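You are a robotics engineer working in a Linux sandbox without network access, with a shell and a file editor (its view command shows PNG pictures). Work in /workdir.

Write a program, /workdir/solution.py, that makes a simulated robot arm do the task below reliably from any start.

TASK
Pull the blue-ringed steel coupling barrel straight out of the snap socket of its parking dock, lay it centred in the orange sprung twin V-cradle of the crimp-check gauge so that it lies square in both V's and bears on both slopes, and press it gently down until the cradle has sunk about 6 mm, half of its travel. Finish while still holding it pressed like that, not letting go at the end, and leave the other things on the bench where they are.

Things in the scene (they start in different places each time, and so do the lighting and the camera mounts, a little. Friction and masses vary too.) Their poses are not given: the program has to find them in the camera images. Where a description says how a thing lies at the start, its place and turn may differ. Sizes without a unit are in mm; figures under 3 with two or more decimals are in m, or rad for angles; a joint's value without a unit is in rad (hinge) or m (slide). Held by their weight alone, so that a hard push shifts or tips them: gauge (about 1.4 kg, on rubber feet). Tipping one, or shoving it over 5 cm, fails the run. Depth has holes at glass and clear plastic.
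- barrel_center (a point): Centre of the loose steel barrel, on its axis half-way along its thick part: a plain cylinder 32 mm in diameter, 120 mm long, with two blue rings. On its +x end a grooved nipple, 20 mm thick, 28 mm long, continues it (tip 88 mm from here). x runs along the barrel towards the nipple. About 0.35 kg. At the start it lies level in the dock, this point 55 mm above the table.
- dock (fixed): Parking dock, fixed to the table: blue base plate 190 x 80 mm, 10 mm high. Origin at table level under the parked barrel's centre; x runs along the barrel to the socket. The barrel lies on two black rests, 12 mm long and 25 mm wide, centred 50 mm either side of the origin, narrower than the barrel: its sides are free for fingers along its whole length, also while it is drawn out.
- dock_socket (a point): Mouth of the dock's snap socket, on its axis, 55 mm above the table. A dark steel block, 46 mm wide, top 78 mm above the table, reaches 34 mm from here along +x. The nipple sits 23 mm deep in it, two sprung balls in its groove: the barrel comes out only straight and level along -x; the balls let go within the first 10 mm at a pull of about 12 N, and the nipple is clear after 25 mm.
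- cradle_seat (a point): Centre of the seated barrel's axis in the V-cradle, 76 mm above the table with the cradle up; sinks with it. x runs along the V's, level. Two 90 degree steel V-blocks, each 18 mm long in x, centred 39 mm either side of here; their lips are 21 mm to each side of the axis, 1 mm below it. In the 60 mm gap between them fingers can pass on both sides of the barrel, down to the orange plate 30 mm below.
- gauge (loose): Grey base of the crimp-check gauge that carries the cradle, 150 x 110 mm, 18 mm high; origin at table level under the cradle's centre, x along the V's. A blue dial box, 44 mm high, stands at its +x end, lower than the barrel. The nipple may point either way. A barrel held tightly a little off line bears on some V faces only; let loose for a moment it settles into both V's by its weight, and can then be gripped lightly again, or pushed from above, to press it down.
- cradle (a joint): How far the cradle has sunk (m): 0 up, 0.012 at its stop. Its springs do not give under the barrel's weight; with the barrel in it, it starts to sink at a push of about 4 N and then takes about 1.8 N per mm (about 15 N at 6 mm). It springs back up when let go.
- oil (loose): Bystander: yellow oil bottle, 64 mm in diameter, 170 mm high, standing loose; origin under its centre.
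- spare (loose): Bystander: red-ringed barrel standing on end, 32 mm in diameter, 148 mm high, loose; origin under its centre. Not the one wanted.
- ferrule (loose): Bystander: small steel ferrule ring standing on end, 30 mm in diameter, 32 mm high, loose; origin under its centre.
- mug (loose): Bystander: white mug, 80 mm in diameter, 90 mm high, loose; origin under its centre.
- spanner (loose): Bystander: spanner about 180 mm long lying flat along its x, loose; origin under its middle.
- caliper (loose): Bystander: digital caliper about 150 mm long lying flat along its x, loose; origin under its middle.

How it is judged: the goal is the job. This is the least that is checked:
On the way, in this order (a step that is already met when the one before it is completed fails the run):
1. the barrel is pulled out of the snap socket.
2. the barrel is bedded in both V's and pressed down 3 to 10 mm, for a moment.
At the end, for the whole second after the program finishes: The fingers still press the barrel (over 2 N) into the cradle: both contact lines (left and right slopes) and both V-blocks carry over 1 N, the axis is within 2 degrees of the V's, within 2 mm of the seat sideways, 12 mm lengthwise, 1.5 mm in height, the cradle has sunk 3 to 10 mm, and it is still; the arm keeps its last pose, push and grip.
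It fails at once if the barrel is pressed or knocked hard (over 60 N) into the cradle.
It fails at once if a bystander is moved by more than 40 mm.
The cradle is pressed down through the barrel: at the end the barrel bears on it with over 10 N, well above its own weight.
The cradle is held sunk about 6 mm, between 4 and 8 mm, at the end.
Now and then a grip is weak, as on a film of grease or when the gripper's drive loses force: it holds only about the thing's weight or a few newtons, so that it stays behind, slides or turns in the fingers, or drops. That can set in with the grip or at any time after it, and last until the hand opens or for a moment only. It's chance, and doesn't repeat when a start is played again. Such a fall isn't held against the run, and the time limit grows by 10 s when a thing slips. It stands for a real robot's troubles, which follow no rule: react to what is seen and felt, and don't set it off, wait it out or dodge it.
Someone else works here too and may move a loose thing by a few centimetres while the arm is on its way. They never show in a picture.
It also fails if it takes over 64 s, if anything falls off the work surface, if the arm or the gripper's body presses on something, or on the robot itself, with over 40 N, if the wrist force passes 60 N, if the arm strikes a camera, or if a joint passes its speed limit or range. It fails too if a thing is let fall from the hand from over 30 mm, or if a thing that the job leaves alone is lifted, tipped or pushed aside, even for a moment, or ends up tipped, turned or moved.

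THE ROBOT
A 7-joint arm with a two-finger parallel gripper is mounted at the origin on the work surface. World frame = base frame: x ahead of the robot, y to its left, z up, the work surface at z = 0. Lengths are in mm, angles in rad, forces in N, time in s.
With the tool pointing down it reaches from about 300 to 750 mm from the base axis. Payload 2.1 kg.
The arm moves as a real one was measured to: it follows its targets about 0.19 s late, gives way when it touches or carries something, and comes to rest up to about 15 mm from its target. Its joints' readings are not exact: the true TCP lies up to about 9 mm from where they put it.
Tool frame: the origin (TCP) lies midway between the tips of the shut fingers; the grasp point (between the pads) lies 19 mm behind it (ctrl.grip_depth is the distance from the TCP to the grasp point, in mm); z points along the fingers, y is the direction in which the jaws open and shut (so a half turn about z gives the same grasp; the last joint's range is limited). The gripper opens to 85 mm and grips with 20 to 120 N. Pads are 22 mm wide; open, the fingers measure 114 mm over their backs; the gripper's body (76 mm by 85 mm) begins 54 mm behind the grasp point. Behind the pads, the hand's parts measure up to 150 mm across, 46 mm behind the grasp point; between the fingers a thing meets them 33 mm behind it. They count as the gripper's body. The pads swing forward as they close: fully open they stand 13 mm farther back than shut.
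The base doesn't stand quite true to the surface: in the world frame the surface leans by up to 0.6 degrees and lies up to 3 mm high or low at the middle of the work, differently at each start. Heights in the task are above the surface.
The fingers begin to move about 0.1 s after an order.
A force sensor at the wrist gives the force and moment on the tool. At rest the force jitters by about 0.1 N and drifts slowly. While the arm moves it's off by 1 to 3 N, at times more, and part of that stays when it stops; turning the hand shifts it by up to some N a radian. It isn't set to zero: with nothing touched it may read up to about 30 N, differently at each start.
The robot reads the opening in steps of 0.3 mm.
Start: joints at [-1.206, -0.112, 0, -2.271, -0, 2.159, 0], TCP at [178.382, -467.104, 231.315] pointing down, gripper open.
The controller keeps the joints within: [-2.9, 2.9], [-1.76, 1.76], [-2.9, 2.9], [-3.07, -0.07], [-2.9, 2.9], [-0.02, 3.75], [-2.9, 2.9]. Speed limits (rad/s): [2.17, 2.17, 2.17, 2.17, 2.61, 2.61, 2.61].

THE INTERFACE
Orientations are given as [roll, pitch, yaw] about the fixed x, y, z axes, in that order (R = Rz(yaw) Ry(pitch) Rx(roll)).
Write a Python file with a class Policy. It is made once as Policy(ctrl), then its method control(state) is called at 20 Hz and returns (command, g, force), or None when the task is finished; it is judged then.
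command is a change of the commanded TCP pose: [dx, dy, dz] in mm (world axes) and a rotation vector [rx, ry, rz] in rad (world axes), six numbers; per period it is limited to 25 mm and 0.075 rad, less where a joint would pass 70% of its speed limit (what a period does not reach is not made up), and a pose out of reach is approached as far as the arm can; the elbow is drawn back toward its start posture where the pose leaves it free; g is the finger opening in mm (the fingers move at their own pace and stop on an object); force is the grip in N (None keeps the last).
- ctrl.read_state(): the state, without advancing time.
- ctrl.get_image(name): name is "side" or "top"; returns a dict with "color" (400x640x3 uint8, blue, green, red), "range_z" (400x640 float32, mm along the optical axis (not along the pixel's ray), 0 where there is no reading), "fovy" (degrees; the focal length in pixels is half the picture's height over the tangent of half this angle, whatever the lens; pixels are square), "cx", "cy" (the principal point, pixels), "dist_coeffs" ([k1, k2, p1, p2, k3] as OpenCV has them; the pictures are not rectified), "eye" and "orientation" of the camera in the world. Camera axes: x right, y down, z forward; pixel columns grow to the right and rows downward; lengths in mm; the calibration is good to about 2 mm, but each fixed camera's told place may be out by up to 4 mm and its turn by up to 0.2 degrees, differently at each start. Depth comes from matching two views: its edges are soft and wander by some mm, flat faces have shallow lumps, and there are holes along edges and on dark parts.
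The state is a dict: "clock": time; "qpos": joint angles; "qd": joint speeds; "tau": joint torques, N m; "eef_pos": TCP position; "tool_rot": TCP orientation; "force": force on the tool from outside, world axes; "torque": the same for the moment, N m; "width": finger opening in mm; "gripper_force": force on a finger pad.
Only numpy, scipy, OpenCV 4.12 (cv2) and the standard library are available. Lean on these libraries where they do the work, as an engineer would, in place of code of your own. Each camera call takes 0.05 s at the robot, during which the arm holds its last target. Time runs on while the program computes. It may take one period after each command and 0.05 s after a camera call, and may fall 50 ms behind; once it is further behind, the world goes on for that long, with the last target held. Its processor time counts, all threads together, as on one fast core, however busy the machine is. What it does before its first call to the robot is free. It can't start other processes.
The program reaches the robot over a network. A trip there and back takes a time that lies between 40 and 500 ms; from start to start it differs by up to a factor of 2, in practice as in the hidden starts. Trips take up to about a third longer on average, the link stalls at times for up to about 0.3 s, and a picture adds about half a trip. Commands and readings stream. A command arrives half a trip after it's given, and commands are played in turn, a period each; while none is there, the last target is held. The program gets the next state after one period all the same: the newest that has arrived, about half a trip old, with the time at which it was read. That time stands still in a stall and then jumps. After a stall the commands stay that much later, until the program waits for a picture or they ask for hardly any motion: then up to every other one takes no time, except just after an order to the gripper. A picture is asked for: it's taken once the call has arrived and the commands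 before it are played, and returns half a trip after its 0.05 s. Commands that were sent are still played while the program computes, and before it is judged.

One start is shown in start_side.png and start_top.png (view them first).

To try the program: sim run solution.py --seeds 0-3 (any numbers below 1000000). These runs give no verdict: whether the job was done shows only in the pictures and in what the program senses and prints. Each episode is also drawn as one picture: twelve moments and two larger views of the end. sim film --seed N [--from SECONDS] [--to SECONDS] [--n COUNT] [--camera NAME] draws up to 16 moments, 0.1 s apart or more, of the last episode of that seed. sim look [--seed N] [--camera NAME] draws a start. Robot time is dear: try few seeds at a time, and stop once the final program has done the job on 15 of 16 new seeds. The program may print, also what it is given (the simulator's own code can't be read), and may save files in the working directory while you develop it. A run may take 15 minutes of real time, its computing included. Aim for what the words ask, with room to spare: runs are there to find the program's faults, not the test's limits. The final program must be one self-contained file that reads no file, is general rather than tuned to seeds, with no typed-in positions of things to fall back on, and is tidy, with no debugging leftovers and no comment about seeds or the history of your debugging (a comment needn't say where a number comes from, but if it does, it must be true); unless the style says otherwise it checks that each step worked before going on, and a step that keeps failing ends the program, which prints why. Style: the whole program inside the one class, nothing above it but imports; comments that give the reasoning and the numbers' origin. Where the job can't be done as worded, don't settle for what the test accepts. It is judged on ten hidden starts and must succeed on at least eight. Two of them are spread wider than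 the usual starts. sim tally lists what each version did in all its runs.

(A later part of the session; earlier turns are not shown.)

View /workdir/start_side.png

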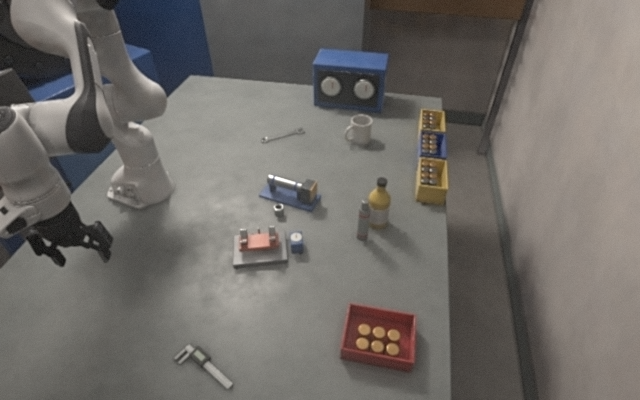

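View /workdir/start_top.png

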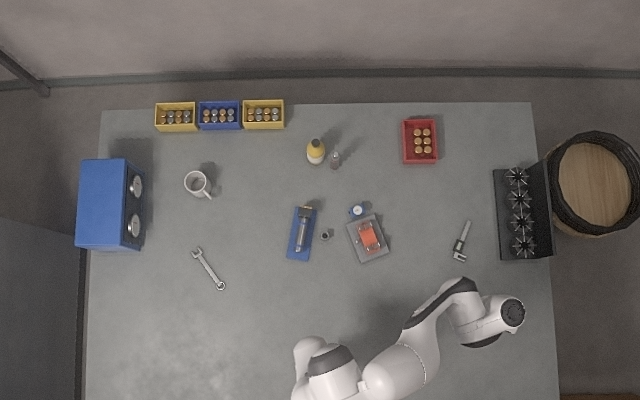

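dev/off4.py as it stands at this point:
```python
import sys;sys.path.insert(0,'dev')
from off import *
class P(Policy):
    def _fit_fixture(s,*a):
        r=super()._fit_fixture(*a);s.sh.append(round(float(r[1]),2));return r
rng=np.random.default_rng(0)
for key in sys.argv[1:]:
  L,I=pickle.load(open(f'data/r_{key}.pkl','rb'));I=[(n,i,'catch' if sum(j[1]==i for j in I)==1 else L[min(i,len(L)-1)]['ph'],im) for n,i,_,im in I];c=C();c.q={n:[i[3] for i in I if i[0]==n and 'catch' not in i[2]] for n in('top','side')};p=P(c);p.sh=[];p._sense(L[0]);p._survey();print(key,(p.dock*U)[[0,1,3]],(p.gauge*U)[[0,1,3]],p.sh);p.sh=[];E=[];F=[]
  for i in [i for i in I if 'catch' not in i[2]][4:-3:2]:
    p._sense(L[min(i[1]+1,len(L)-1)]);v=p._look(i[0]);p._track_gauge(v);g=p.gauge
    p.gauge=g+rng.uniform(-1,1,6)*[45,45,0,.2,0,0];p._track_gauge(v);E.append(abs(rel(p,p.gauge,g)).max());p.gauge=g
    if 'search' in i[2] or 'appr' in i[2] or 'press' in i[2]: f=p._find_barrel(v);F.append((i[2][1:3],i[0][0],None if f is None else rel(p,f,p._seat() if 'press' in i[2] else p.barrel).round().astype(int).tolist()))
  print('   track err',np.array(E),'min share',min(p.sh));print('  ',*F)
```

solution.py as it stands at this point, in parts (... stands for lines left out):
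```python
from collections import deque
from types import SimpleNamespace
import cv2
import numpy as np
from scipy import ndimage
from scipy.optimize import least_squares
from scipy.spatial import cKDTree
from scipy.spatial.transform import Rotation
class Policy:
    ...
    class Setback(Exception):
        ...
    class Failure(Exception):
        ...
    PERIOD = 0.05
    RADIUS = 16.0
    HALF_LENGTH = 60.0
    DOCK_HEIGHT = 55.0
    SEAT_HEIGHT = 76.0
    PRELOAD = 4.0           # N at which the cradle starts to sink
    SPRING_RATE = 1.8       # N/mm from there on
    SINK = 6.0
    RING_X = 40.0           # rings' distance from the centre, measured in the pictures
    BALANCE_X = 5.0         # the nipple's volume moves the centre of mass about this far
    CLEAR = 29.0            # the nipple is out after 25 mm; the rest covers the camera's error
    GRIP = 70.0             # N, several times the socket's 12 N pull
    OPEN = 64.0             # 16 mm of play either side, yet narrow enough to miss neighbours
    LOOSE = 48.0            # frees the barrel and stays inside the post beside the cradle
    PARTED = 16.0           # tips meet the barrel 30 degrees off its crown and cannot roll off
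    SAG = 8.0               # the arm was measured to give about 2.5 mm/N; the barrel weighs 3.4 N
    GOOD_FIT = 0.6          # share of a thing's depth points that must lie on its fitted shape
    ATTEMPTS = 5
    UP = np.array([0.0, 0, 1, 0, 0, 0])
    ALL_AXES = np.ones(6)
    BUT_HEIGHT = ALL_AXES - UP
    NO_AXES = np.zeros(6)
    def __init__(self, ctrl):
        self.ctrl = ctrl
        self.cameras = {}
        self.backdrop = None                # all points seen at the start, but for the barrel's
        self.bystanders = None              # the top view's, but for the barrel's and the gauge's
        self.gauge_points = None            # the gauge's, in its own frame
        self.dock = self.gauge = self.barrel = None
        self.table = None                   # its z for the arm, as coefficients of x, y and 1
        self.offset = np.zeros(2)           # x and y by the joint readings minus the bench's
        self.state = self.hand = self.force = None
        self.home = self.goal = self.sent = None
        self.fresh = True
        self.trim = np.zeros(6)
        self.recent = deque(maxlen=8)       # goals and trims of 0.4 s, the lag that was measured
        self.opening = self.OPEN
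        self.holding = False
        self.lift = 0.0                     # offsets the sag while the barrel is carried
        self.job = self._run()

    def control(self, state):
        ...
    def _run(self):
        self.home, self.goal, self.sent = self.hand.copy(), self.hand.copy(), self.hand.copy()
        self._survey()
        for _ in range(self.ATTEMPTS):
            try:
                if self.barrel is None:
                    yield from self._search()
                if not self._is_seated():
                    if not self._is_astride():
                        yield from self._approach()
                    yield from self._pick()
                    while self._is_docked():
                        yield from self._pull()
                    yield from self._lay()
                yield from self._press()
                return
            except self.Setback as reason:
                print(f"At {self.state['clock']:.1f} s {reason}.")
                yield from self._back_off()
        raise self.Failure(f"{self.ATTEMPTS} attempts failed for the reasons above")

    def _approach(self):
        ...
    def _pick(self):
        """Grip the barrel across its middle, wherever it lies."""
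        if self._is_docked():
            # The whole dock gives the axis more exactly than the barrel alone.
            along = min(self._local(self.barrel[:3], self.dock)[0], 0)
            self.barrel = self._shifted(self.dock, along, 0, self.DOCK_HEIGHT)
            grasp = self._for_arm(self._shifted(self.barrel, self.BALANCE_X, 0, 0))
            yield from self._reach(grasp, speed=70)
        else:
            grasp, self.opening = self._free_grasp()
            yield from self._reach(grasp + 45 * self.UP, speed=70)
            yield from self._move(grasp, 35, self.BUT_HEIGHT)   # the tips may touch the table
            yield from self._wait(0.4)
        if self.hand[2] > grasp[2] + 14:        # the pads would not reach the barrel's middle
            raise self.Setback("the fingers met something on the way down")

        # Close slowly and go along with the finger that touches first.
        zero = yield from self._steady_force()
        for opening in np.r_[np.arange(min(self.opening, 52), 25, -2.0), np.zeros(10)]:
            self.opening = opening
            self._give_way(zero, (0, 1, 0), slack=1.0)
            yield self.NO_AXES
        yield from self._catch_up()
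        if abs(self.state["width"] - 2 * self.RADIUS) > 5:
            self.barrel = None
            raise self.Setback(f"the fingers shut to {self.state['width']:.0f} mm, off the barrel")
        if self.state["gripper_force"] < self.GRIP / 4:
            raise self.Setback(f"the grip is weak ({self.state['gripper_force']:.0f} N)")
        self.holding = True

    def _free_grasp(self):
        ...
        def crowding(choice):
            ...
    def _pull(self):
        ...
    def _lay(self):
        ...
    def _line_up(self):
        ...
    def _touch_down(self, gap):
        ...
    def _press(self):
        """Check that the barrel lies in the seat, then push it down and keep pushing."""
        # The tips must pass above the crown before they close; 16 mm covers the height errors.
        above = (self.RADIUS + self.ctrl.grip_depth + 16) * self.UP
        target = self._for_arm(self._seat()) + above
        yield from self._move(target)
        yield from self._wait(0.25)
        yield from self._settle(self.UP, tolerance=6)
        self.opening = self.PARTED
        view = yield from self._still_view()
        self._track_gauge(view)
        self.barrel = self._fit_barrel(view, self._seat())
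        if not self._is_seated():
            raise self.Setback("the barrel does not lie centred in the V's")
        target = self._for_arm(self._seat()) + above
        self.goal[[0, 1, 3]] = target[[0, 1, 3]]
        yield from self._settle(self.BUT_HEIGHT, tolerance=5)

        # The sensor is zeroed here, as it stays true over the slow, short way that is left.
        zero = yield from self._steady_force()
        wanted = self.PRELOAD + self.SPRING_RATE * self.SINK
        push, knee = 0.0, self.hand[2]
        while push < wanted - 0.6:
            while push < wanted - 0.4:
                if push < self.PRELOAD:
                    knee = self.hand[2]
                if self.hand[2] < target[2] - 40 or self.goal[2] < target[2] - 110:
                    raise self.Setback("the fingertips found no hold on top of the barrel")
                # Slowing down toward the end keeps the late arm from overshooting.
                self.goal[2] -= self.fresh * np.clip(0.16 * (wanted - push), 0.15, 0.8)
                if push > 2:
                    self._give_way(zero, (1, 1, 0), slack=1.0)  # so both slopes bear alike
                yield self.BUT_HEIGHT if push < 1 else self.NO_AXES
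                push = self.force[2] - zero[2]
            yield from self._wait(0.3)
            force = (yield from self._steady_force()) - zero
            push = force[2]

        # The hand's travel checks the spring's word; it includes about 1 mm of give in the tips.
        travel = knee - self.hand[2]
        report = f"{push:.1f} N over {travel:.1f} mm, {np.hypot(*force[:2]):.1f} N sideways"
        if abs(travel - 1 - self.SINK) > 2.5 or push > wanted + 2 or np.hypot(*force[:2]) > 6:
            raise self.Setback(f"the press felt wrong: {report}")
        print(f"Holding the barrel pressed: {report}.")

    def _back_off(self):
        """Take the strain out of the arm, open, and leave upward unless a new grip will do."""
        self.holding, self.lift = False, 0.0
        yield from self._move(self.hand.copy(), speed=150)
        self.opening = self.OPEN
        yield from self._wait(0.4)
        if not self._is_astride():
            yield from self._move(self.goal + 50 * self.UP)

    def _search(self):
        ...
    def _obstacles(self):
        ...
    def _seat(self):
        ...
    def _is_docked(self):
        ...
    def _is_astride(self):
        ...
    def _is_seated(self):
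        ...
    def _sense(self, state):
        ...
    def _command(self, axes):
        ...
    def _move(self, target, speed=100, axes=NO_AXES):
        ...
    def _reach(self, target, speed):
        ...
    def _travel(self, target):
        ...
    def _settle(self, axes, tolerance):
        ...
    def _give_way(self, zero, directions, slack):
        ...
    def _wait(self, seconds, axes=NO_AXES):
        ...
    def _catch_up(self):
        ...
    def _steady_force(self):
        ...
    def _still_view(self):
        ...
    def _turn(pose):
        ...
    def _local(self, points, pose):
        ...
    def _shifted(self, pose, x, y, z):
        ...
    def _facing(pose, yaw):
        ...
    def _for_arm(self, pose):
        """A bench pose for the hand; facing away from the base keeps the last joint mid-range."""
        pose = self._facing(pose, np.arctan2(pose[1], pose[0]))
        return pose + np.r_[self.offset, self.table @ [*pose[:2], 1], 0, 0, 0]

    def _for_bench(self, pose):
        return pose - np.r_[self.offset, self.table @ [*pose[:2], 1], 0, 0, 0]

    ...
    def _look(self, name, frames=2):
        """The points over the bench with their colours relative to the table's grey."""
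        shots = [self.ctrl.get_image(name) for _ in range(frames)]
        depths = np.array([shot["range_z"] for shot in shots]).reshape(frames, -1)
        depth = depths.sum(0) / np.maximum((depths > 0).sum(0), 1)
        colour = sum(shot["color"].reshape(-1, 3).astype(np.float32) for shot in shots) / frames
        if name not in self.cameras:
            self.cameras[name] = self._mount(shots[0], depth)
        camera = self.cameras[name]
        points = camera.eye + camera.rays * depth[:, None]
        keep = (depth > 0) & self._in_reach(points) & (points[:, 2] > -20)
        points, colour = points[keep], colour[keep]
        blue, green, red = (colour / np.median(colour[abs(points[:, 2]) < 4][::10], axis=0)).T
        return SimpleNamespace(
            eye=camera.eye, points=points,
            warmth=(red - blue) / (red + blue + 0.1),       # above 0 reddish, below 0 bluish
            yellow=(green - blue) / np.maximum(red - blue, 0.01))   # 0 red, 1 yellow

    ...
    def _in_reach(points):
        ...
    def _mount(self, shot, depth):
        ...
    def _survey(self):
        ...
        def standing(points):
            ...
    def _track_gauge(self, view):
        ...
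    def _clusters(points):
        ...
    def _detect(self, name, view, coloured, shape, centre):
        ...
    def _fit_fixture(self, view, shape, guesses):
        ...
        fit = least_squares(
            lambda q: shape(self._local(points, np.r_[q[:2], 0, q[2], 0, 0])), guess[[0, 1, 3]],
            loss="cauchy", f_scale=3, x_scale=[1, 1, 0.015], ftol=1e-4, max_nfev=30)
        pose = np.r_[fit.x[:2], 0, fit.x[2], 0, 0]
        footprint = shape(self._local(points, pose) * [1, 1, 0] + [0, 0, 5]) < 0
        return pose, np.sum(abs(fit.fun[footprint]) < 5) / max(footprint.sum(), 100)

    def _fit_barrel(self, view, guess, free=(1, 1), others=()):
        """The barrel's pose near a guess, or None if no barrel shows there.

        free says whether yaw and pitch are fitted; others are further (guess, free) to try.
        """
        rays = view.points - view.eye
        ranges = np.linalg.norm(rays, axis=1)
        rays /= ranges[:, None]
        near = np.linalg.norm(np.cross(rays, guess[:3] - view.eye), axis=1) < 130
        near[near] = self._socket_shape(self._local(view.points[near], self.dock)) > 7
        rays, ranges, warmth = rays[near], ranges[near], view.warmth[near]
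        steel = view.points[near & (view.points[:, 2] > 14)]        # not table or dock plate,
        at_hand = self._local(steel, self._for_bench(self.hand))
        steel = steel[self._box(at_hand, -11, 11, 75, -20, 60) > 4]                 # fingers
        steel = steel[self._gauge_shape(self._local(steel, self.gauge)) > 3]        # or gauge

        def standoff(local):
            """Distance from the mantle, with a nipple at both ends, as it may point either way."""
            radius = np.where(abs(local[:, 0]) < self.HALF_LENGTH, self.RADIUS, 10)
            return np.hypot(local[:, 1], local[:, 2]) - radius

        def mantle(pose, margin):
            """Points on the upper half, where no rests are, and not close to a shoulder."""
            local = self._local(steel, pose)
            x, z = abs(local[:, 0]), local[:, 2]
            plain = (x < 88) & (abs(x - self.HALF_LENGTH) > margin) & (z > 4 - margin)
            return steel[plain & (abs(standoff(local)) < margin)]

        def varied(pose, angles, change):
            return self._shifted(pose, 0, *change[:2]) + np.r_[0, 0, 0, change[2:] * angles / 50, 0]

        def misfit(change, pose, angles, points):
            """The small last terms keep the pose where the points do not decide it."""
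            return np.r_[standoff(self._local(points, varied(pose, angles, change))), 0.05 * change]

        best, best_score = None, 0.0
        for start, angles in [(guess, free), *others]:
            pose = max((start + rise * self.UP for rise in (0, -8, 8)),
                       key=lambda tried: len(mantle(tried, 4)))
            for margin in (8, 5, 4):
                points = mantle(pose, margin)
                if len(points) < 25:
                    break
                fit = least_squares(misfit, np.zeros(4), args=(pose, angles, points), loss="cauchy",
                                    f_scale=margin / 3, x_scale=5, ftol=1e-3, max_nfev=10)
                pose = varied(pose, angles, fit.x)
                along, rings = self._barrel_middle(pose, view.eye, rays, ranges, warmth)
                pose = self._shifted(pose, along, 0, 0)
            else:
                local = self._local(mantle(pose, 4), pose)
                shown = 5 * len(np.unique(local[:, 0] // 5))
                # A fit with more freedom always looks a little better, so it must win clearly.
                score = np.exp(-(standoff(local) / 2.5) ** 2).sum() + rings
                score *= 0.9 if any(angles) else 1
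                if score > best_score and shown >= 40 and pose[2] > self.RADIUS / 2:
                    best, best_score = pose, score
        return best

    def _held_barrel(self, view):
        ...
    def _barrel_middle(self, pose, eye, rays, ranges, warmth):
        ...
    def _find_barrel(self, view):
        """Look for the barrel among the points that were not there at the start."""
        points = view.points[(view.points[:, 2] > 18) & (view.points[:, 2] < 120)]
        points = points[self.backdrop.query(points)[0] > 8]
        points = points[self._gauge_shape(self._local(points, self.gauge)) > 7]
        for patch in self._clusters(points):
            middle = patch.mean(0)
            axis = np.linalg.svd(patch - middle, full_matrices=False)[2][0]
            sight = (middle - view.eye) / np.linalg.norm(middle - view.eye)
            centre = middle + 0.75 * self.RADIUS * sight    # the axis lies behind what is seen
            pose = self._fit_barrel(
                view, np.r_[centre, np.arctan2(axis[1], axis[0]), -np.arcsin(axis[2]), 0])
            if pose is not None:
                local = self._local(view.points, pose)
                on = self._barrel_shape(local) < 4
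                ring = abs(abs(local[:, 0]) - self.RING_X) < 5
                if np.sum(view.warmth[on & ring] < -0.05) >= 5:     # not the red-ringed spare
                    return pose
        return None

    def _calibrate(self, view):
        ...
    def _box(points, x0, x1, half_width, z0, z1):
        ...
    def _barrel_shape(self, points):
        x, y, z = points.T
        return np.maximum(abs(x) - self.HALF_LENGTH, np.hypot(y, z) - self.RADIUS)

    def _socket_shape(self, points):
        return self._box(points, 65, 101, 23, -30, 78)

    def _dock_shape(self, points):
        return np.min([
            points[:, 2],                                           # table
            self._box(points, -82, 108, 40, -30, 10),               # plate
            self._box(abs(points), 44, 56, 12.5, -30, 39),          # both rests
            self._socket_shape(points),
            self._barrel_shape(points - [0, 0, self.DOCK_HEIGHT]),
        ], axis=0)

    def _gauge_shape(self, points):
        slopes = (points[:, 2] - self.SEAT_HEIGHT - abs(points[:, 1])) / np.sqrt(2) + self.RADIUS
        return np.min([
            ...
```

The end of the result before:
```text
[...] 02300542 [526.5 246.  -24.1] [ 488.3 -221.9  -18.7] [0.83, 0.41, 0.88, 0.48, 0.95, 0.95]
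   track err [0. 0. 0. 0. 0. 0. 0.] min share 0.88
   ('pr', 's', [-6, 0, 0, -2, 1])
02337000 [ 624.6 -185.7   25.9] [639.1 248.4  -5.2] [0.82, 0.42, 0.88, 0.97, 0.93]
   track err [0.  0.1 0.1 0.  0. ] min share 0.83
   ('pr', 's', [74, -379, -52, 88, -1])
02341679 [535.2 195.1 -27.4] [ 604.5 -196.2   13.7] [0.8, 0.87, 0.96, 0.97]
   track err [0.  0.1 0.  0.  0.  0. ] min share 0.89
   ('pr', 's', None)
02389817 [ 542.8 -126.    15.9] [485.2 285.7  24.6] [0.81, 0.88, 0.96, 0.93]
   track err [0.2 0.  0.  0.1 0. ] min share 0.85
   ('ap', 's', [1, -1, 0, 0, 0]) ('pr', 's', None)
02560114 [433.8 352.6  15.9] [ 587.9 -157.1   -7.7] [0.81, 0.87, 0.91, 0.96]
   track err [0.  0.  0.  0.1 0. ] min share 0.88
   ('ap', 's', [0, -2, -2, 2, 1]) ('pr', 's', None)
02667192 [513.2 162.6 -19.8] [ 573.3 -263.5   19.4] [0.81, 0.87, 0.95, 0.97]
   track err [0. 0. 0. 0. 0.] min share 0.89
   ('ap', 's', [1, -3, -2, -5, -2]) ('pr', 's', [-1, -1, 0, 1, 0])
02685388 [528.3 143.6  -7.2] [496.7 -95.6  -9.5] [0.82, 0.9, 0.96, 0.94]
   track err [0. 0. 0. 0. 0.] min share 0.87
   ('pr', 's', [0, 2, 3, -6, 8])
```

```bash
cd /workdir; python3 - <<'E'
s=open('solution.py').read()
def r(a,b):
    global s
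    assert s.count(a)==1,a
    s=s.replace(a,b)
def between(a,b,new):
    global s
    i=s.index(a);j=s.index(b,i);s=s[:i]+new+s[j:]
r("    def _dock_shape(self, points):\n","    def _empty_dock_shape(self, points):\n")
r("""            self._barrel_shape(points - [0, 0, self.DOCK_HEIGHT]),
        ], axis=0)
""","""        ], axis=0)

    def _dock_shape(self, points):
        barrel = self._barrel_shape(points - [0, 0, self.DOCK_HEIGHT])
        return np.minimum(self._empty_dock_shape(points), barrel)
""")
between("        steel = view.points[near & (view","\n        def standoff","        steel = self._unexplained(view.points[near], 3)\n")
r("    def _fit_barrel(",'''    def _unexplained(self, points, margin):
        """The points that belong to neither table, dock, gauge nor fingers."""
        fingers = self._box(self._local(points, self._for_bench(self.hand)), -12, 12, 75, -20, 60)
        dock = self._empty_dock_shape(self._local(points, self.dock))
        gauge = self._gauge_shape(self._local(points, self.gauge))
        return points[np.min([fingers, dock, gauge, points[:, 2] - 10], axis=0) > margin]

    def _fit_barrel(''')
between("        points = points[self.backdrop.query","        for patch in self._clusters(points)","        points = self._unexplained(points[self.backdrop.query(points)[0] > 8], 7)\n")
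between("                local = self._local(view.points, pose)\n","                    return pose","""                local = self._local(view.points, pose)
                on = self._barrel_shape(local) < 4
                ring = abs(abs(local[:, 0]) - self.RING_X) < 5
                blue = view.warmth < -0.05
                # Grey with blue rings: neither the red-ringed spare nor a piece of the dock.
                if np.sum(blue & on & ring) >= 5 and np.median(view.warmth[on]) > -0.12:
""")
open('solution.py','w').write(s)
E
OPENBLAS_NUM_THREADS=1 python3 dev/off4.py 02239418 02337000 02266947 02389817| grep "('"
cat solution.py dev/wrap.py > dev/t.py; (cat dev/t.py; echo AT=28; cat dev/drop.py) > dev/td.py;  (cat dev/t.py; echo AT=10; cat dev/drop.py) > dev/te.py; sim run dev/td.py --seeds 13-14; sim run dev/te.py --seeds 15
```

```text
   ('pr', 's', None)
   ('pr', 's', None)
   ('ap', 's', [0, 0, 0, 0, 0]) ('se', 't', [-83, 336, -41, -6, 1]) ('ap', 't', [-84, 337, -40, -7, 2]) ('ap', 's', [-82, 336, -40, -11, -1]) ('se', 't', [-84, 337, -40, -7, 3]) ('ap', 't', [-84, 337, -40, -6, 1]) ('ap', 's', [-82, 337, -40, -6, 1]) ('pr', 's', [0, 1, 1, -2, 3])
   ('ap', 's', [1, -1, 0, 0, 0]) ('pr', 's', None)
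seed 13: ran (44.14 s, 0.38 s of it while the program computed)
  peaks (forces smoothed over 0.04 s; joint_speed as a share of its limit): {'wrist_N': 18.12, 'joint_speed': 0.46}; upsets: ['gauge was moved 32 mm at 13.0 s']
  printed:
      4.9 _approach [-0.0, -0.8, -1.4, -0.8, 1.1] in hand [6.4, -4.4, -81.5, -0.3, 0.3] off [ 4.6 -3.6]
      11.3 _pull [-43.9, -1.1, -0.6, 0.0, 0.0] in hand [-4.8, -1.1, -1.4, -0.1, 1.6] off [ 4.6 -3.6]
    At 13.2 s the barrel slipped out of the fingers.
      GAUGE MOVED [-1.7, -31.3, 0.0, -0.5, 0.0]
      15.2 _find_barrel [89.7, -69.6, -60.9, 10.3, 1.3] in hand [21.9, 25.5, -182.9, 2.5, 4.5] off [ 4.6 -3.6]
      15.9 _find_barrel [78.0, -64.7, -64.1, -6.2, -3.7] in hand [12.5, 32.7, -187.7, -13.5, -0.6] off [ 4.6 -3.6]
      16.6 _find_barrel [88.3, -70.4, -60.7, 10.4, 1.6] in hand [22.7, 25.6, -184.7, 3.2, 4.8] off [ 4.6 -3.6]
      17.3 _find_barrel [88.5, -70.3, -61.1, 11.0, 2.1] in hand [22.1, 25.4, -185.0, 3.5, 5.2] off [ 4.6 -3.6]
      20.6 _approach [-9.3, 222.0, -39.0, -3.9, 2.9] in hand [0.5, 4.4, -81.3, -0.4, 1.3] off [ 6.1 -3. ]
      29.8 _held_barrel [-2.2, -0.3, 54.7, -0.4, 0.2] in hand [-4.0, 1.3, -9.6, 0.0, 0.0] off [ 6.5 -1.6]
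      32.4 _held_barrel [-0.8, -2.6, 26.4, 0.1, -0.2] in hand [-5.0, -1.4, -9.5, 0.0, 0.0] off [ 5.8 -1.6]
      37.0 _press [-0.0, -1.2, -0.2, -2.3, 0.5] in hand [-11.4, -7.8, -46.5, -2.2, 1.9] off [ 5.8 -1.7]
    Holding the barrel pressed: 14.8 N over 7.1 mm, 1.8 N sideways.
      42.1 control [-0.5, -1.1, -7.2, -2.0, 0.4] in hand [1.2, -0.3, -38.7, -2.2, 0.1] off [ 5.8 -1.7]
      dock [ 625. -116.  -14.] gauge [624. 204. -28.]
    log 02625674
seed 14: ran (38.2 s, 0.52 s of it while the program computed)
  peaks (forces smoothed over 0.04 s; joint_speed as a share of its limit): {'wrist_N': 19.32, 'joint_speed': 0.54}
  printed:
      4.6 _approach [0.5, -0.8, -0.6, -0.7, 0.3] in hand [6.3, -7.5, -80.7, -0.1, -0.6] off [ 2.7 -2.8]
      10.7 _pull [-45.6, -1.3, -0.5, 0.0, 0.0] in hand [-4.6, 1.7, -1.5, -0.1, 1.4] off [ 2.7 -2.8]
    At 12.6 s the barrel slipped out of the fingers.
      14.3 _find_barrel [6.9, -84.8, -58.7, 6.0, 1.5] in hand [-36.0, -15.3, -171.3, 3.1, 3.1] off [ 2.7 -2.8]
      14.9 _find_barrel [7.6, -87.6, -60.4, 13.0, 0.9] in hand [-34.9, -18.3, -173.5, 10.1, 2.3] off [ 2.7 -2.8]
      16.6 _approach [-45.5, 188.1, -39.8, 7.7, 0.4] in hand [-1.7, -0.5, -84.7, 2.8, -0.2] off [ 4.3 -2. ]
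      23.1 _held_barrel [21.1, 0.7, 51.5, 1.1, -0.3] in hand [15.5, 1.5, -8.8, 0.0, 0.0] off [ 5.6 -2.5]
      24.8 _held_barrel [3.3, -5.6, 55.0, 0.2, 0.1] in hand [15.5, 1.5, -7.5, 0.0, 0.0] off [4.9 0.6]
      27.4 _held_barrel [0.3, -1.6, 25.1, 0.0, 0.0] in hand [16.0, -0.6, -9.0, 0.0, 0.0] off [6.3 0.5]
      31.6 _press [3.0, -3.1, -2.2, -1.1, 1.6] in hand [-10.5, -1.8, -46.9, -0.9, 3.7] off [ 6.6 -0.5]
    Holding the barrel pressed: 15.0 N over 7.1 mm, 2.8 N sideways.
      36.3 control [3.5, -2.4, -6.7, 1.1, -0.7] in hand [6.2, -1.8, -36.5, 1.4, -0.5] off [ 6.6 -0.5]
      dock [ 644. -140.   21.] gauge [509. 106.  13.]
    log 02409789
seed 13 drawn, picture: /workdir/pics/film_26_13.png
seed 14 drawn, picture: /workdir/pics/film_26_14.png
2 run
seed 15: ran (46.03 s, 0.46 s of it while the program computed)
  peaks (forces smoothed over 0.04 s; joint_speed as a share of its limit): {'wrist_N': 15.71, 'joint_speed': 0.47}
  printed:
      5.5 _approach [-0.0, -0.8, -2.1, -1.3, -1.8] in hand [7.6, 2.5, -81.9, -1.7, -2.4] off [ 4.5 -3.6]
      12.1 _pull [-2.4, -0.4, -1.8, 0.0, 0.0] in hand [30.3, -2.9, 5.0, -0.7, 0.0] off [ 4.5 -3.6]
    At 12.1 s the barrel stayed in the socket (pull 5 N).
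      18.5 _pull [-41.9, -0.0, -2.7, 0.0, 0.0] in hand [-1.5, -1.7, -1.2, -1.0, -0.4] off [ 4.5 -3.6]
    At 19.5 s the barrel slipped out of the fingers.
      21.1 _find_barrel [34.9, 339.9, -56.8, 68.2, -6.0] in hand [51.2, -91.7, -173.0, 84.9, -5.7] off [ 4.5 -3.6]
      21.7 _find_barrel [36.2, 339.8, -56.6, 66.6, -5.9] in hand [52.4, -91.1, -173.6, 83.3, -5.7] off [ 4.5 -3.6]
      25.3 _approach [23.1, -85.6, -35.2, 84.4, -6.3] in hand [-4.8, 2.1, -82.5, 0.5, -2.8] off [ 3.  -4.3]
      33.4 _held_barrel [4.5, 8.6, 62.1, 0.5, -1.6] in hand [3.5, 0.2, -2.9, 0.0, 0.0] off [ 3.2 -6.2]
      36.0 _held_barrel [2.1, 0.6, 23.2, 0.0, 0.1] in hand [5.0, 0.8, -6.6, 0.0, 0.0] off [ 3.5 -6.2]
      39.8 _press [2.0, -1.4, 1.3, -0.4, 2.5] in hand [-7.1, 1.0, -42.9, -0.6, 4.4] off [ 3.5 -6.5]
    Holding the barrel pressed: 14.7 N over 7.0 mm, 2.7 N sideways.
      44.1 control [2.0, -0.8, -4.7, -0.9, 2.3] in hand [3.5, 0.4, -34.6, -0.8, 2.2] off [ 3.5 -6.5]
      dock [565. 214. -26.] gauge [ 461. -203.   -9.]
    log 02208960
seed 15 drawn, picture: /workdir/pics/film_27_15.png
1 run
```

```bash
cd /workdir; python3 - <<'E'
s=open('solution.py').read()
def r(a,b):
    global s
    assert s.count(a)==1,a
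    s=s.replace(a,b)
r("""                if not self._is_seated():
                    if not self._is_astride():
                        yield from self._approach()
""","""                if not self._is_astride():
                    yield from self._approach()
                if not self._is_seated():
""")
r("""        self.barrel = self._fit_barrel(view, self._seat())
""","""        seen = self._fit_barrel(view, self._seat())
        self.barrel = self._seat() if seen is None else seen    # if hidden, the touch will tell
""")
r("""                    raise self.Setback("the fingertips found""","""                    self.barrel = None
                    raise self.Setback("the fingertips found""")
open('solution.py','w').write(s)
E
cat > dev/stop.py <<'E'

_B2 = Policy
class Policy(_B2):
    BALANCE_X = BX
    def _press(s):
        yield from super()._press()
        z0,f0=s.hand.copy(),s.force.copy()
        yield from s._wait(1.2)
        print('creep',(s.hand-z0)[:3].round(2),(s.force-f0).round(1));o=[]
        for i in range(90):
            s.goal[2]-=.55;s._give_way(f0,(1,1,0),1.);yield s.NO_AXES
            if i%6==5:o.append('%.1fN:%.1f'%(s.force[2]-f0[2],z0[2]-s.hand[2]))
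        print(*o)
E
cat solution.py dev/wrap.py > dev/t.py; (cat dev/t.py; echo BX=5; cat dev/stop.py) > dev/ts.py; (cat dev/t.py; echo BX=-26; cat dev/stop.py) > dev/to.py; sim run dev/ts.py --seeds 16-17; sim run dev/to.py --seeds 18; awk 'length>100' solution.py; sed -n 1,330p solution.py
```

```text
seed 16: ran (36.59 s, 0.49 s of it while the program computed)
  peaks (forces smoothed over 0.04 s; joint_speed as a share of its limit): {'wrist_N': 40.79, 'joint_speed': 0.33}; upsets: ['gauge was moved 20 mm at 12.2 s']
  printed:
      4.3 _approach [-0.0, -1.0, -0.7, -1.4, 2.0] in hand [8.1, -3.1, -83.5, -1.7, 1.4] off [ 4.4 -1.3]
      10.3 _pull [-41.6, -3.4, 0.6, 0.0, 0.0] in hand [-4.7, -1.1, -0.7, 0.5, 1.2] off [ 4.4 -1.3]
      GAUGE MOVED [15.8, -10.4, 0.0, -0.1, 0.0]
      13.9 _held_barrel [-25.7, 8.4, 58.1, -0.3, 0.7] in hand [-5.4, 2.4, -3.5, 0.0, 0.0] off [5.7 0.2]
      16.9 _held_barrel [0.4, -2.2, 52.0, -0.3, -0.0] in hand [-7.5, 0.2, -5.1, 0.0, 0.0] off [ 4.4 -0.8]
      19.3 _held_barrel [0.8, 0.7, 27.4, -0.2, 0.1] in hand [-7.0, -0.2, -4.3, 0.0, 0.0] off [ 4.6 -1.5]
      23.8 _press [1.0, -0.8, -0.2, -1.0, 1.0] in hand [-10.3, 1.6, -45.7, -1.8, 2.8] off [ 5.2 -2.9]
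    Holding the barrel pressed: 14.8 N over 6.6 mm, 1.3 N sideways.
    creep [-0.02 -0.06 -0.02] [-0.1 -0.  -0. ]
    0.3N:0.2 2.0N:1.1 3.4N:1.9 4.8N:2.8 6.1N:3.7 7.6N:4.5 9.1N:5.3 10.3N:6.2 13.0N:6.7 16.5N:6.9 18.8N:7.0 20.4N:7.2 21.8N:7.2 23.2N:7.3 25.0N:7.4
      34.5 control [1.0, -1.7, -13.3, 0.2, 0.8] in hand [1.3, -1.4, -39.3, -0.0, 3.1] off [ 5.2 -2.9]
      dock [ 460. -202.   -9.] gauge [615.  70.  21.]
    log 02329142
seed 17: ran (48.53 s, 0.47 s of it while the program computed)
  peaks (forces smoothed over 0.04 s; joint_speed as a share of its limit): {'wrist_N': 41.26, 'joint_speed': 0.37}
  printed:
      5.3 _approach [-0.5, -1.5, -0.3, 1.7, 0.7] in hand [9.5, -0.3, -79.8, 2.0, 0.0] off [ 4.4 -0.7]
      12.2 _pull [-2.9, -0.9, -0.7, 0.0, 0.0] in hand [28.9, -2.4, -0.5, -0.4, 1.3] off [ 4.4 -0.7]
    At 12.2 s the barrel stayed in the socket (pull 8 N).
      18.4 _pull [-2.9, -1.8, -1.5, 0.0, 0.0] in hand [30.6, -1.7, 0.5, -1.0, -0.4] off [ 4.4 -0.7]
    At 18.4 s the barrel stayed in the socket (pull 4 N).
      24.2 _pull [-43.8, -0.8, 0.4, 0.0, 0.0] in hand [-4.6, -1.1, 0.4, -1.2, 0.0] off [ 4.4 -0.7]
      29.3 _held_barrel [-0.8, 5.5, 61.9, 0.1, 2.7] in hand [-3.5, 0.5, -1.8, 0.0, 0.0] off [ 1.6 -3.3]
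      31.9 _held_barrel [0.9, 1.0, 27.1, -0.5, -0.3] in hand [-2.0, 0.5, -1.4, 0.0, 0.0] off [ 3.1 -3. ]
      36.3 _press [-0.5, -0.9, 0.1, -0.7, 0.7] in hand [-8.8, 4.9, -45.3, -1.2, 2.4] off [ 3.3 -4.6]
    Holding the barrel pressed: 14.8 N over 6.9 mm, 1.8 N sideways.
    creep [-0.03 -0.01 -0.03] [-0.1 -0.   0.1]
    0.4N:0.2 1.8N:1.1 3.2N:2.0 4.8N:2.9 6.0N:3.8 7.7N:4.6 9.0N:5.4 10.3N:6.3 12.8N:7.1 15.5N:7.2 18.8N:7.3 20.6N:7.5 22.4N:7.6 23.5N:7.7 25.2N:7.7
      46.7 control [-0.5, -0.9, -12.6, -0.9, 0.6] in hand [0.4, -0.5, -37.7, -0.9, 1.9] off [ 3.3 -4.6]
      dock [617. 160.  -7.] gauge [ 538. -304.    7.]
    log 02530032
seed 16 drawn, picture: /workdir/pics/film_29_16.png
seed 17 drawn, picture: /workdir/pics/film_29_17.png
2 run
seed 18: ran (50.01 s, 0.83 s of it while the program computed)
  peaks (forces smoothed over 0.04 s; joint_speed as a share of its limit): {'wrist_N': 46.13, 'joint_speed': 0.25}; upsets: ['gauge was moved 35 mm at 12.2 s']
  printed:
      4.7 _approach [0.0, -0.3, -0.2, 1.6, -0.1] in hand [7.4, -6.4, -81.9, 1.3, -1.0] off [ 2.  -7.1]
      10.6 _pull [-42.7, -0.5, 0.5, 0.0, 0.0] in hand [25.3, -0.2, 0.5, -0.7, 1.7] off [ 2.  -7.1]
      GAUGE MOVED [31.8, 15.4, 0.0, -0.3, 0.0]
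      13.3 _held_barrel [-10.3, -22.7, 61.4, 0.1, -0.5] in hand [28.5, 0.3, -1.6, 0.0, 0.0] off [ 5.9 -5.3]
      15.1 _held_barrel [17.4, 0.9, 54.2, -0.4, -0.1] in hand [28.5, 0.7, -0.5, 0.0, 0.0] off [ 5.5 -5.3]
      17.5 _held_barrel [15.6, -1.6, 23.3, -0.1, 0.2] in hand [28.0, -1.4, -2.2, 0.0, 0.0] off [ 5.9 -4.8]
      21.9 _press [14.5, -2.9, -1.4, -0.2, 0.4] in hand [4.3, -4.1, -47.4, 0.0, 2.7] off [ 6.1 -7.3]
    At 21.9 s the barrel does not lie centred in the V's.
      24.2 _approach [-161.6, 260.9, 20.4, 29.1, 0.6] in hand [-7.1, 1.1, -80.3, 1.9, 2.7] off [ 6.2 -5.7]
      30.6 _held_barrel [6.0, -4.0, 58.1, 1.5, -0.1] in hand [-2.0, -1.1, -2.7, 0.0, 0.0] off [ 5.6 -6. ]
      33.3 _held_barrel [1.3, -0.9, 26.5, -0.5, 0.0] in hand [0.5, -1.1, -2.4, 0.0, 0.0] off [ 6.8 -5.2]
      37.7 _press [2.0, -3.1, -1.0, 0.8, 0.4] in hand [-11.9, -7.0, -46.5, 0.8, 2.3] off [ 6.9 -7.1]
    Holding the barrel pressed: 14.9 N over 7.1 mm, 3.2 N sideways.
    creep [-0.03 -0.01 -0.03] [-0.1  0.1  0. ]
    0.1N:0.1 1.4N:0.8 3.2N:1.8 4.9N:2.8 6.5N:3.8 8.2N:4.7 9.6N:5.7 13.1N:6.1 18.0N:6.3 19.7N:6.4 21.5N:6.5 23.6N:6.6 25.2N:6.7 27.2N:6.8 29.1N:6.9
      48.0 control [2.5, -2.4, -13.0, -1.9, 3.2] in hand [5.5, -1.9, -37.7, -1.9, 7.0] off [ 6.9 -7.1]
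      dock [ 518. -134.  -24.] gauge [459. 172.   4.]
    log 02229398
seed 18 drawn, picture: /workdir/pics/film_30_18.png
1 run
from collections import deque
from types import SimpleNamespace

import cv2
import numpy as np
from scipy import ndimage
from scipy.optimize import least_squares
from scipy.spatial import cKDTree
from scipy.spatial.transform import Rotation


class Policy:
    """Pull the barrel from its dock, lay it in the V-cradle and hold it pressed 6 mm down.

    The barrel is let loose in the V's so that its weight squares it, and is then pushed from
    above with slightly parted fingertips, which cannot hold it off line as a grip could.

    A pose is [x, y, z, yaw, pitch, roll] (mm, rad). Things are kept in the bench frame: x and y
    as the side camera sees them, z the height above the table. The hand's pose is that of its
    grasp point by the joint readings; with all angles zero it points down, its jaws along y.
    The job is a generator that is advanced once a period and yields the axes to be trimmed.
    """

    class Setback(Exception):
        """A step did not work; the hand may open and the job can be taken up again."""

    class Failure(Exception):
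        """The job cannot go on."""

    # From the task description.
    PERIOD = 0.05
    RADIUS = 16.0
    HALF_LENGTH = 60.0
    DOCK_HEIGHT = 55.0
    SEAT_HEIGHT = 76.0
    PRELOAD = 4.0           # N at which the cradle starts to sink
    SPRING_RATE = 1.8       # N/mm from there on
    SINK = 6.0

    RING_X = 40.0           # rings' distance from the centre, measured in the pictures
    BALANCE_X = 5.0         # the nipple's volume moves the centre of mass about this far
    CLEAR = 29.0            # the nipple is out after 25 mm; the rest covers the camera's error
    GRIP = 70.0             # N, several times the socket's 12 N pull
    OPEN = 64.0             # 16 mm of play either side, yet narrow enough to miss neighbours
    LOOSE = 48.0            # frees the barrel and stays inside the post beside the cradle
    PARTED = 16.0           # tips meet the barrel 30 degrees off its crown and cannot roll off
    SAG = 8.0               # the arm was measured to give about 2.5 mm/N; the barrel weighs 3.4 N
    GOOD_FIT = 0.6          # share of a thing's depth points that must lie on its fitted shape
    ATTEMPTS = 5

    UP = np.array([0.0, 0, 1, 0, 0, 0])
    ALL_AXES = np.ones(6)
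    BUT_HEIGHT = ALL_AXES - UP
    NO_AXES = np.zeros(6)

    def __init__(self, ctrl):
        self.ctrl = ctrl
        self.cameras = {}
        self.backdrop = None                # all points seen at the start, but for the barrel's
        self.bystanders = None              # the top view's, but for the barrel's and the gauge's
        self.gauge_points = None            # the gauge's, in its own frame
        self.dock = self.gauge = self.barrel = None
        self.table = None                   # its z for the arm, as coefficients of x, y and 1
        self.offset = np.zeros(2)           # x and y by the joint readings minus the bench's
        self.state = self.hand = self.force = None
        self.home = self.goal = self.sent = None
        self.fresh = True
        self.trim = np.zeros(6)
        self.recent = deque(maxlen=8)       # goals and trims of 0.4 s, the lag that was measured
        self.opening = self.OPEN
        self.holding = False
        self.lift = 0.0                     # offsets the sag while the barrel is carried
        self.job = self._run()

    def control(self, state):
        self._sense(state)
        try:
            if self.holding and state["width"] < 1.5 * self.RADIUS:
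                self.holding, self.barrel = False, None
                axes = self.job.throw(self.Setback("the barrel slipped out of the fingers"))
            else:
                axes = next(self.job)
        except StopIteration:
            return None
        except self.Failure as reason:
            print(f"Giving up: {reason}.")
            return None
        return self._command(axes), self.opening, self.GRIP

    # ------------------------------------------------------------------ the job

    def _run(self):
        self.home, self.goal, self.sent = self.hand.copy(), self.hand.copy(), self.hand.copy()
        self._survey()
        for _ in range(self.ATTEMPTS):
            try:
                if self.barrel is None:
                    yield from self._search()
                if not self._is_astride():
                    yield from self._approach()
                if not self._is_seated():
                    yield from self._pick()
                    while self._is_docked():
                        yield from self._pull()
                    yield from self._lay()
                yield from self._press()
                return
            except self.Setback as reason:
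                print(f"At {self.state['clock']:.1f} s {reason}.")
                yield from self._back_off()
        raise self.Failure(f"{self.ATTEMPTS} attempts failed for the reasons above")

    def _approach(self):
        """Stop 85 mm over the barrel, where the fingers hide none of it, and look at both."""
        yield from self._travel(self._for_arm(self.barrel) + 85 * self.UP)
        view = yield from self._still_view()
        self._calibrate(view)
        seen = self._fit_barrel(view, self.barrel)
        if not self._is_docked():
            self._track_gauge(view)
            if seen is None:                    # it has rolled on, or someone has moved it
                seen = self._find_barrel(view)
        if seen is not None:
            self.barrel = seen

    def _pick(self):
        """Grip the barrel across its middle, wherever it lies."""
        if self._is_docked():
            # The whole dock gives the axis more exactly than the barrel alone.
            along = min(self._local(self.barrel[:3], self.dock)[0], 0)
            self.barrel = self._shifted(self.dock, along, 0, self.DOCK_HEIGHT)
            grasp = self._for_arm(self._shifted(self.barrel, self.BALANCE_X, 0, 0))
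            yield from self._reach(grasp, speed=70)
        else:
            grasp, self.opening = self._free_grasp()
            yield from self._reach(grasp + 45 * self.UP, speed=70)
            yield from self._move(grasp, 35, self.BUT_HEIGHT)   # the tips may touch the table
            yield from self._wait(0.4)
        if self.hand[2] > grasp[2] + 14:        # the pads would not reach the barrel's middle
            raise self.Setback("the fingers met something on the way down")

        # Close slowly and go along with the finger that touches first.
        zero = yield from self._steady_force()
        for opening in np.r_[np.arange(min(self.opening, 52), 25, -2.0), np.zeros(10)]:
            self.opening = opening
            self._give_way(zero, (0, 1, 0), slack=1.0)
            yield self.NO_AXES
        yield from self._catch_up()
        if abs(self.state["width"] - 2 * self.RADIUS) > 5:
            self.barrel = None
            raise self.Setback(f"the fingers shut to {self.state['width']:.0f} mm, off the barrel")
        if self.state["gripper_force"] < self.GRIP / 4:
            raise self.Setback(f"the grip is weak ({self.state['gripper_force']:.0f} N)")
        self.holding = True

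    def _free_grasp(self):
        """Hand pose and opening for a loose barrel that keep the hand clearest of other things."""
        x, y, z = self._local(self._obstacles(), self.barrel).T

        def crowding(choice):
            """Points in the way of the fingers or of the wider knuckles, with 5 mm to spare."""
            along, opening = choice
            fingers = (abs(x - along) < 16) & (abs(y) < opening / 2 + 20) & (z > -10)
            knuckles = (abs(x - along) < 25) & (abs(y) < opening / 2 + 48) & (z > 35)
            return np.sum(z[fingers | knuckles] + 10) + 2 * abs(along) - opening

        along, opening = min(((along, opening) for along in range(-18, 19, 6)
                              for opening in (self.LOOSE - 4, self.LOOSE + 8)), key=crowding)
        grasp = self._shifted(self.barrel, along, 0, 0)
        grasp[2] = max(grasp[2], self.ctrl.grip_depth)
        grasp[4] *= abs(grasp[4]) > 0.07        # less is the fit's noise
        return self._for_arm(grasp), opening

    def _pull(self):
        """Draw the barrel level along the dock's -x until the nipple is clear."""
        outward = self._shifted(self.dock, -1, 0, 0) - self.dock
        start, zero = self.hand.copy(), self.force
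        stroke = self.CLEAR + 9 + self._local(self.barrel[:3], self.dock)[0]
        lead = drawn = peak = 0.0
        while drawn < stroke:
            # The arm is so soft that the target must run some 45 mm ahead before the balls let
            # go. That lead then carries the hand most of the way.
            rate = 3.0 if lead < 24 else 1.2 if drawn < 10 or lead < stroke + 12 else 0.4
            step = self.fresh * rate
            self.goal += step * outward
            lead += step
            self._give_way(zero, (0, 1, 1), slack=4.0)  # slack covers the barrel's weight
            yield self.NO_AXES
            drawn = (self.hand - start) @ outward
            peak = max(peak, (zero - self.force) @ outward[:3])
            if peak > 35 or lead > 130:                 # three times what it should take
                raise self.Setback(f"the barrel is stuck in the socket at {peak:.0f} N")
        self.goal -= (lead - drawn - 8) * outward       # 8 mm: taken up by the joints' friction

        view = yield from self._still_view()
        expected = self.barrel + (self.hand - start) @ outward * outward
        seen = self._fit_barrel(view, expected, free=(0, 0))
        if seen is None:                                # hidden: go by whether the snap was felt
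            seen = expected if peak > 8 else self.barrel
        followed, self.barrel = (seen - self.barrel) @ outward, seen
        if self._is_docked() and followed < 12:         # the balls hold over the first 10 mm
            raise self.Setback(f"the barrel stayed in the socket (pull {peak:.0f} N)")

    def _lay(self):
        """Carry the barrel to the cradle, set it down in the V's and let it settle."""
        self.lift = self.SAG
        yield from self._travel(self._for_arm(self._seat()) + 65 * self.UP)
        for _ in range(3):
            gap = yield from self._line_up()
            if (yield from self._touch_down(gap)):
                break
            yield from self._move(self.hand + 50 * self.UP)
        else:
            raise self.Failure("the barrel keeps meeting something above the seat")

        # The V's have centred the hand, which tells where the seat is for the arm.
        seat = self._for_arm(self._seat())
        self.offset += (self._shifted(seat, 0, self._local(self.hand[:3], seat)[1], 0) - seat)[:2]
        self.goal[2] = self.hand[2]     # unwind the push, or the open hand would lurch down
        self.holding, self.lift, self.opening = False, 0.0, self.LOOSE
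        yield from self._wait(0.3)
        yield from self._catch_up()
        self.barrel = self._seat()

    def _line_up(self):
        """Bring the barrel just over the seat and return the height that is left.

        Barrel and cradle are measured in the same picture, so the errors of the camera's mount
        and of the joints cancel, and a moved gauge or a barrel shifted in the fingers is followed.
        """
        hover = 26.0    # barrel and fingertips are then still 8 mm above the V's lips
        for attempt in range(6):
            view = yield from self._still_view()
            self._track_gauge(view)
            self._calibrate(view)
            seat = self._facing(self._seat(), self.hand[3])
            error = seat - self._held_barrel(view)
            along, across, _ = self._local(seat[:3] + error[:3], seat)
            # Centring gives way to the 19 mm of room the fingers have between the V-blocks.
            fingers = self._local(self._for_bench(self.hand)[:3] + error[:3], seat)[0]
            along -= fingers - np.clip(fingers, -13, 13)
            error[:2] = (self._shifted(seat, along, across, 0) - seat)[:2]
            miss, skew = np.hypot(along, across), np.hypot(*error[3:5])
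            if attempt and miss < 2 + attempt and skew < 0.1 and -error[2] < hover + 10:
                return -error[2]
            target = self.hand + error + (hover if miss < 15 and skew < 0.15 else 55) * self.UP
            target[4:] = np.clip(target[4], -0.85, 0.85), 0     # keeps the gripper off the gauge
            yield from self._reach(target, speed=45)
        raise self.Failure("the barrel cannot be lined up with the cradle")

    def _touch_down(self, gap):
        """Lower until the V's carry the barrel; False if it is stopped well above the seat."""
        level = self.hand[2] - gap
        zero = yield from self._steady_force()
        while self.hand[2] > level - 6 and self.goal[2] > level - 45:
            load = self.force[2] - zero[2]
            if load > 5:            # the barrel's 3.4 N and a little more
                break
            free = self.hand[2] > level + 5 and load < 1.5
            self.goal[2] -= self.fresh * (1.0 if free else 0.7)
            if not free:
                self._give_way(zero, (0, 1, 0), slack=0.7)
            yield self.BUT_HEIGHT if free else self.NO_AXES
        return self.hand[2] < level + 7

    def _press(self):
        """Check that the barrel lies in the seat, then push it down and keep pushing."""
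        # The tips must pass above the crown before they close; 16 mm covers the height errors.
        above = (self.RADIUS + self.ctrl.grip_depth + 16) * self.UP
        target = self._for_arm(self._seat()) + above
        yield from self._move(target)
        yield from self._wait(0.25)
        yield from self._settle(self.UP, tolerance=6)
        self.opening = self.PARTED
        view = yield from self._still_view()
        self._track_gauge(view)
        seen = self._fit_barrel(view, self._seat())
        self.barrel = self._seat() if seen is None else seen    # if hidden, the touch will tell
        if not self._is_seated():
            raise self.Setback("the barrel does not lie centred in the V's")
        target = self._for_arm(self._seat()) + above
        self.goal[[0, 1, 3]] = target[[0, 1, 3]]
        yield from self._settle(self.BUT_HEIGHT, tolerance=5)

        # The sensor is zeroed here, as it stays true over the slow, short way that is left.
        zero = yield from self._steady_force()
        wanted = self.PRELOAD + self.SPRING_RATE * self.SINK
        push, knee = 0.0, self.hand[2]
        while push < wanted - 0.6:
            while push < wanted - 0.4:
                if push < self.PRELOAD:
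                    knee = self.hand[2]
                if self.hand[2] < target[2] - 40 or self.goal[2] < target[2] - 110:
                    self.barrel = None
                    raise self.Setback("the fingertips found no hold on top of the barrel")
                # Slowing down toward the end keeps the late arm from overshooting.
                self.goal[2] -= self.fresh * np.clip(0.16 * (wanted - push), 0.15, 0.8)
                if push > 2:
                    self._give_way(zero, (1, 1, 0), slack=1.0)  # so both slopes bear alike
                yield self.BUT_HEIGHT if push < 1 else self.NO_AXES
                push = self.force[2] - zero[2]
            yield from self._wait(0.3)
            force = (yield from self._steady_force()) - zero
            push = force[2]

        # The hand's travel checks the spring's word; it includes about 1 mm of give in the tips.
        travel = knee - self.hand[2]
        report = f"{push:.1f} N over {travel:.1f} mm, {np.hypot(*force[:2]):.1f} N sideways"
        if abs(travel - 1 - self.SINK) > 2.5 or push > wanted + 2 or np.hypot(*force[:2]) > 6:
            raise self.Setback(f"the press felt wrong: {report}")
        print(f"Holding the barrel pressed: {report}.")

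    def _back_off(self):
        """Take the strain out of the arm, open, and leave upward unless a new grip will do."""
        self.holding, self.lift = False, 0.0
        yield from self._move(self.hand.copy(), speed=150)
        self.opening = self.OPEN
        yield from self._wait(0.4)
        if not self._is_astride():
            yield from self._move(self.goal + 50 * self.UP)

    def _search(self):
        """Find a lost barrel once it lies still; if need be from the top, with the arm away."""
        camera, before, misses = "side", None, 0
        for _ in range(25):
            yield from self._wait(0.3)
            view = self._look(camera)
            self._track_gauge(view)
            found = self._find_barrel(view)
            if found is None:
```

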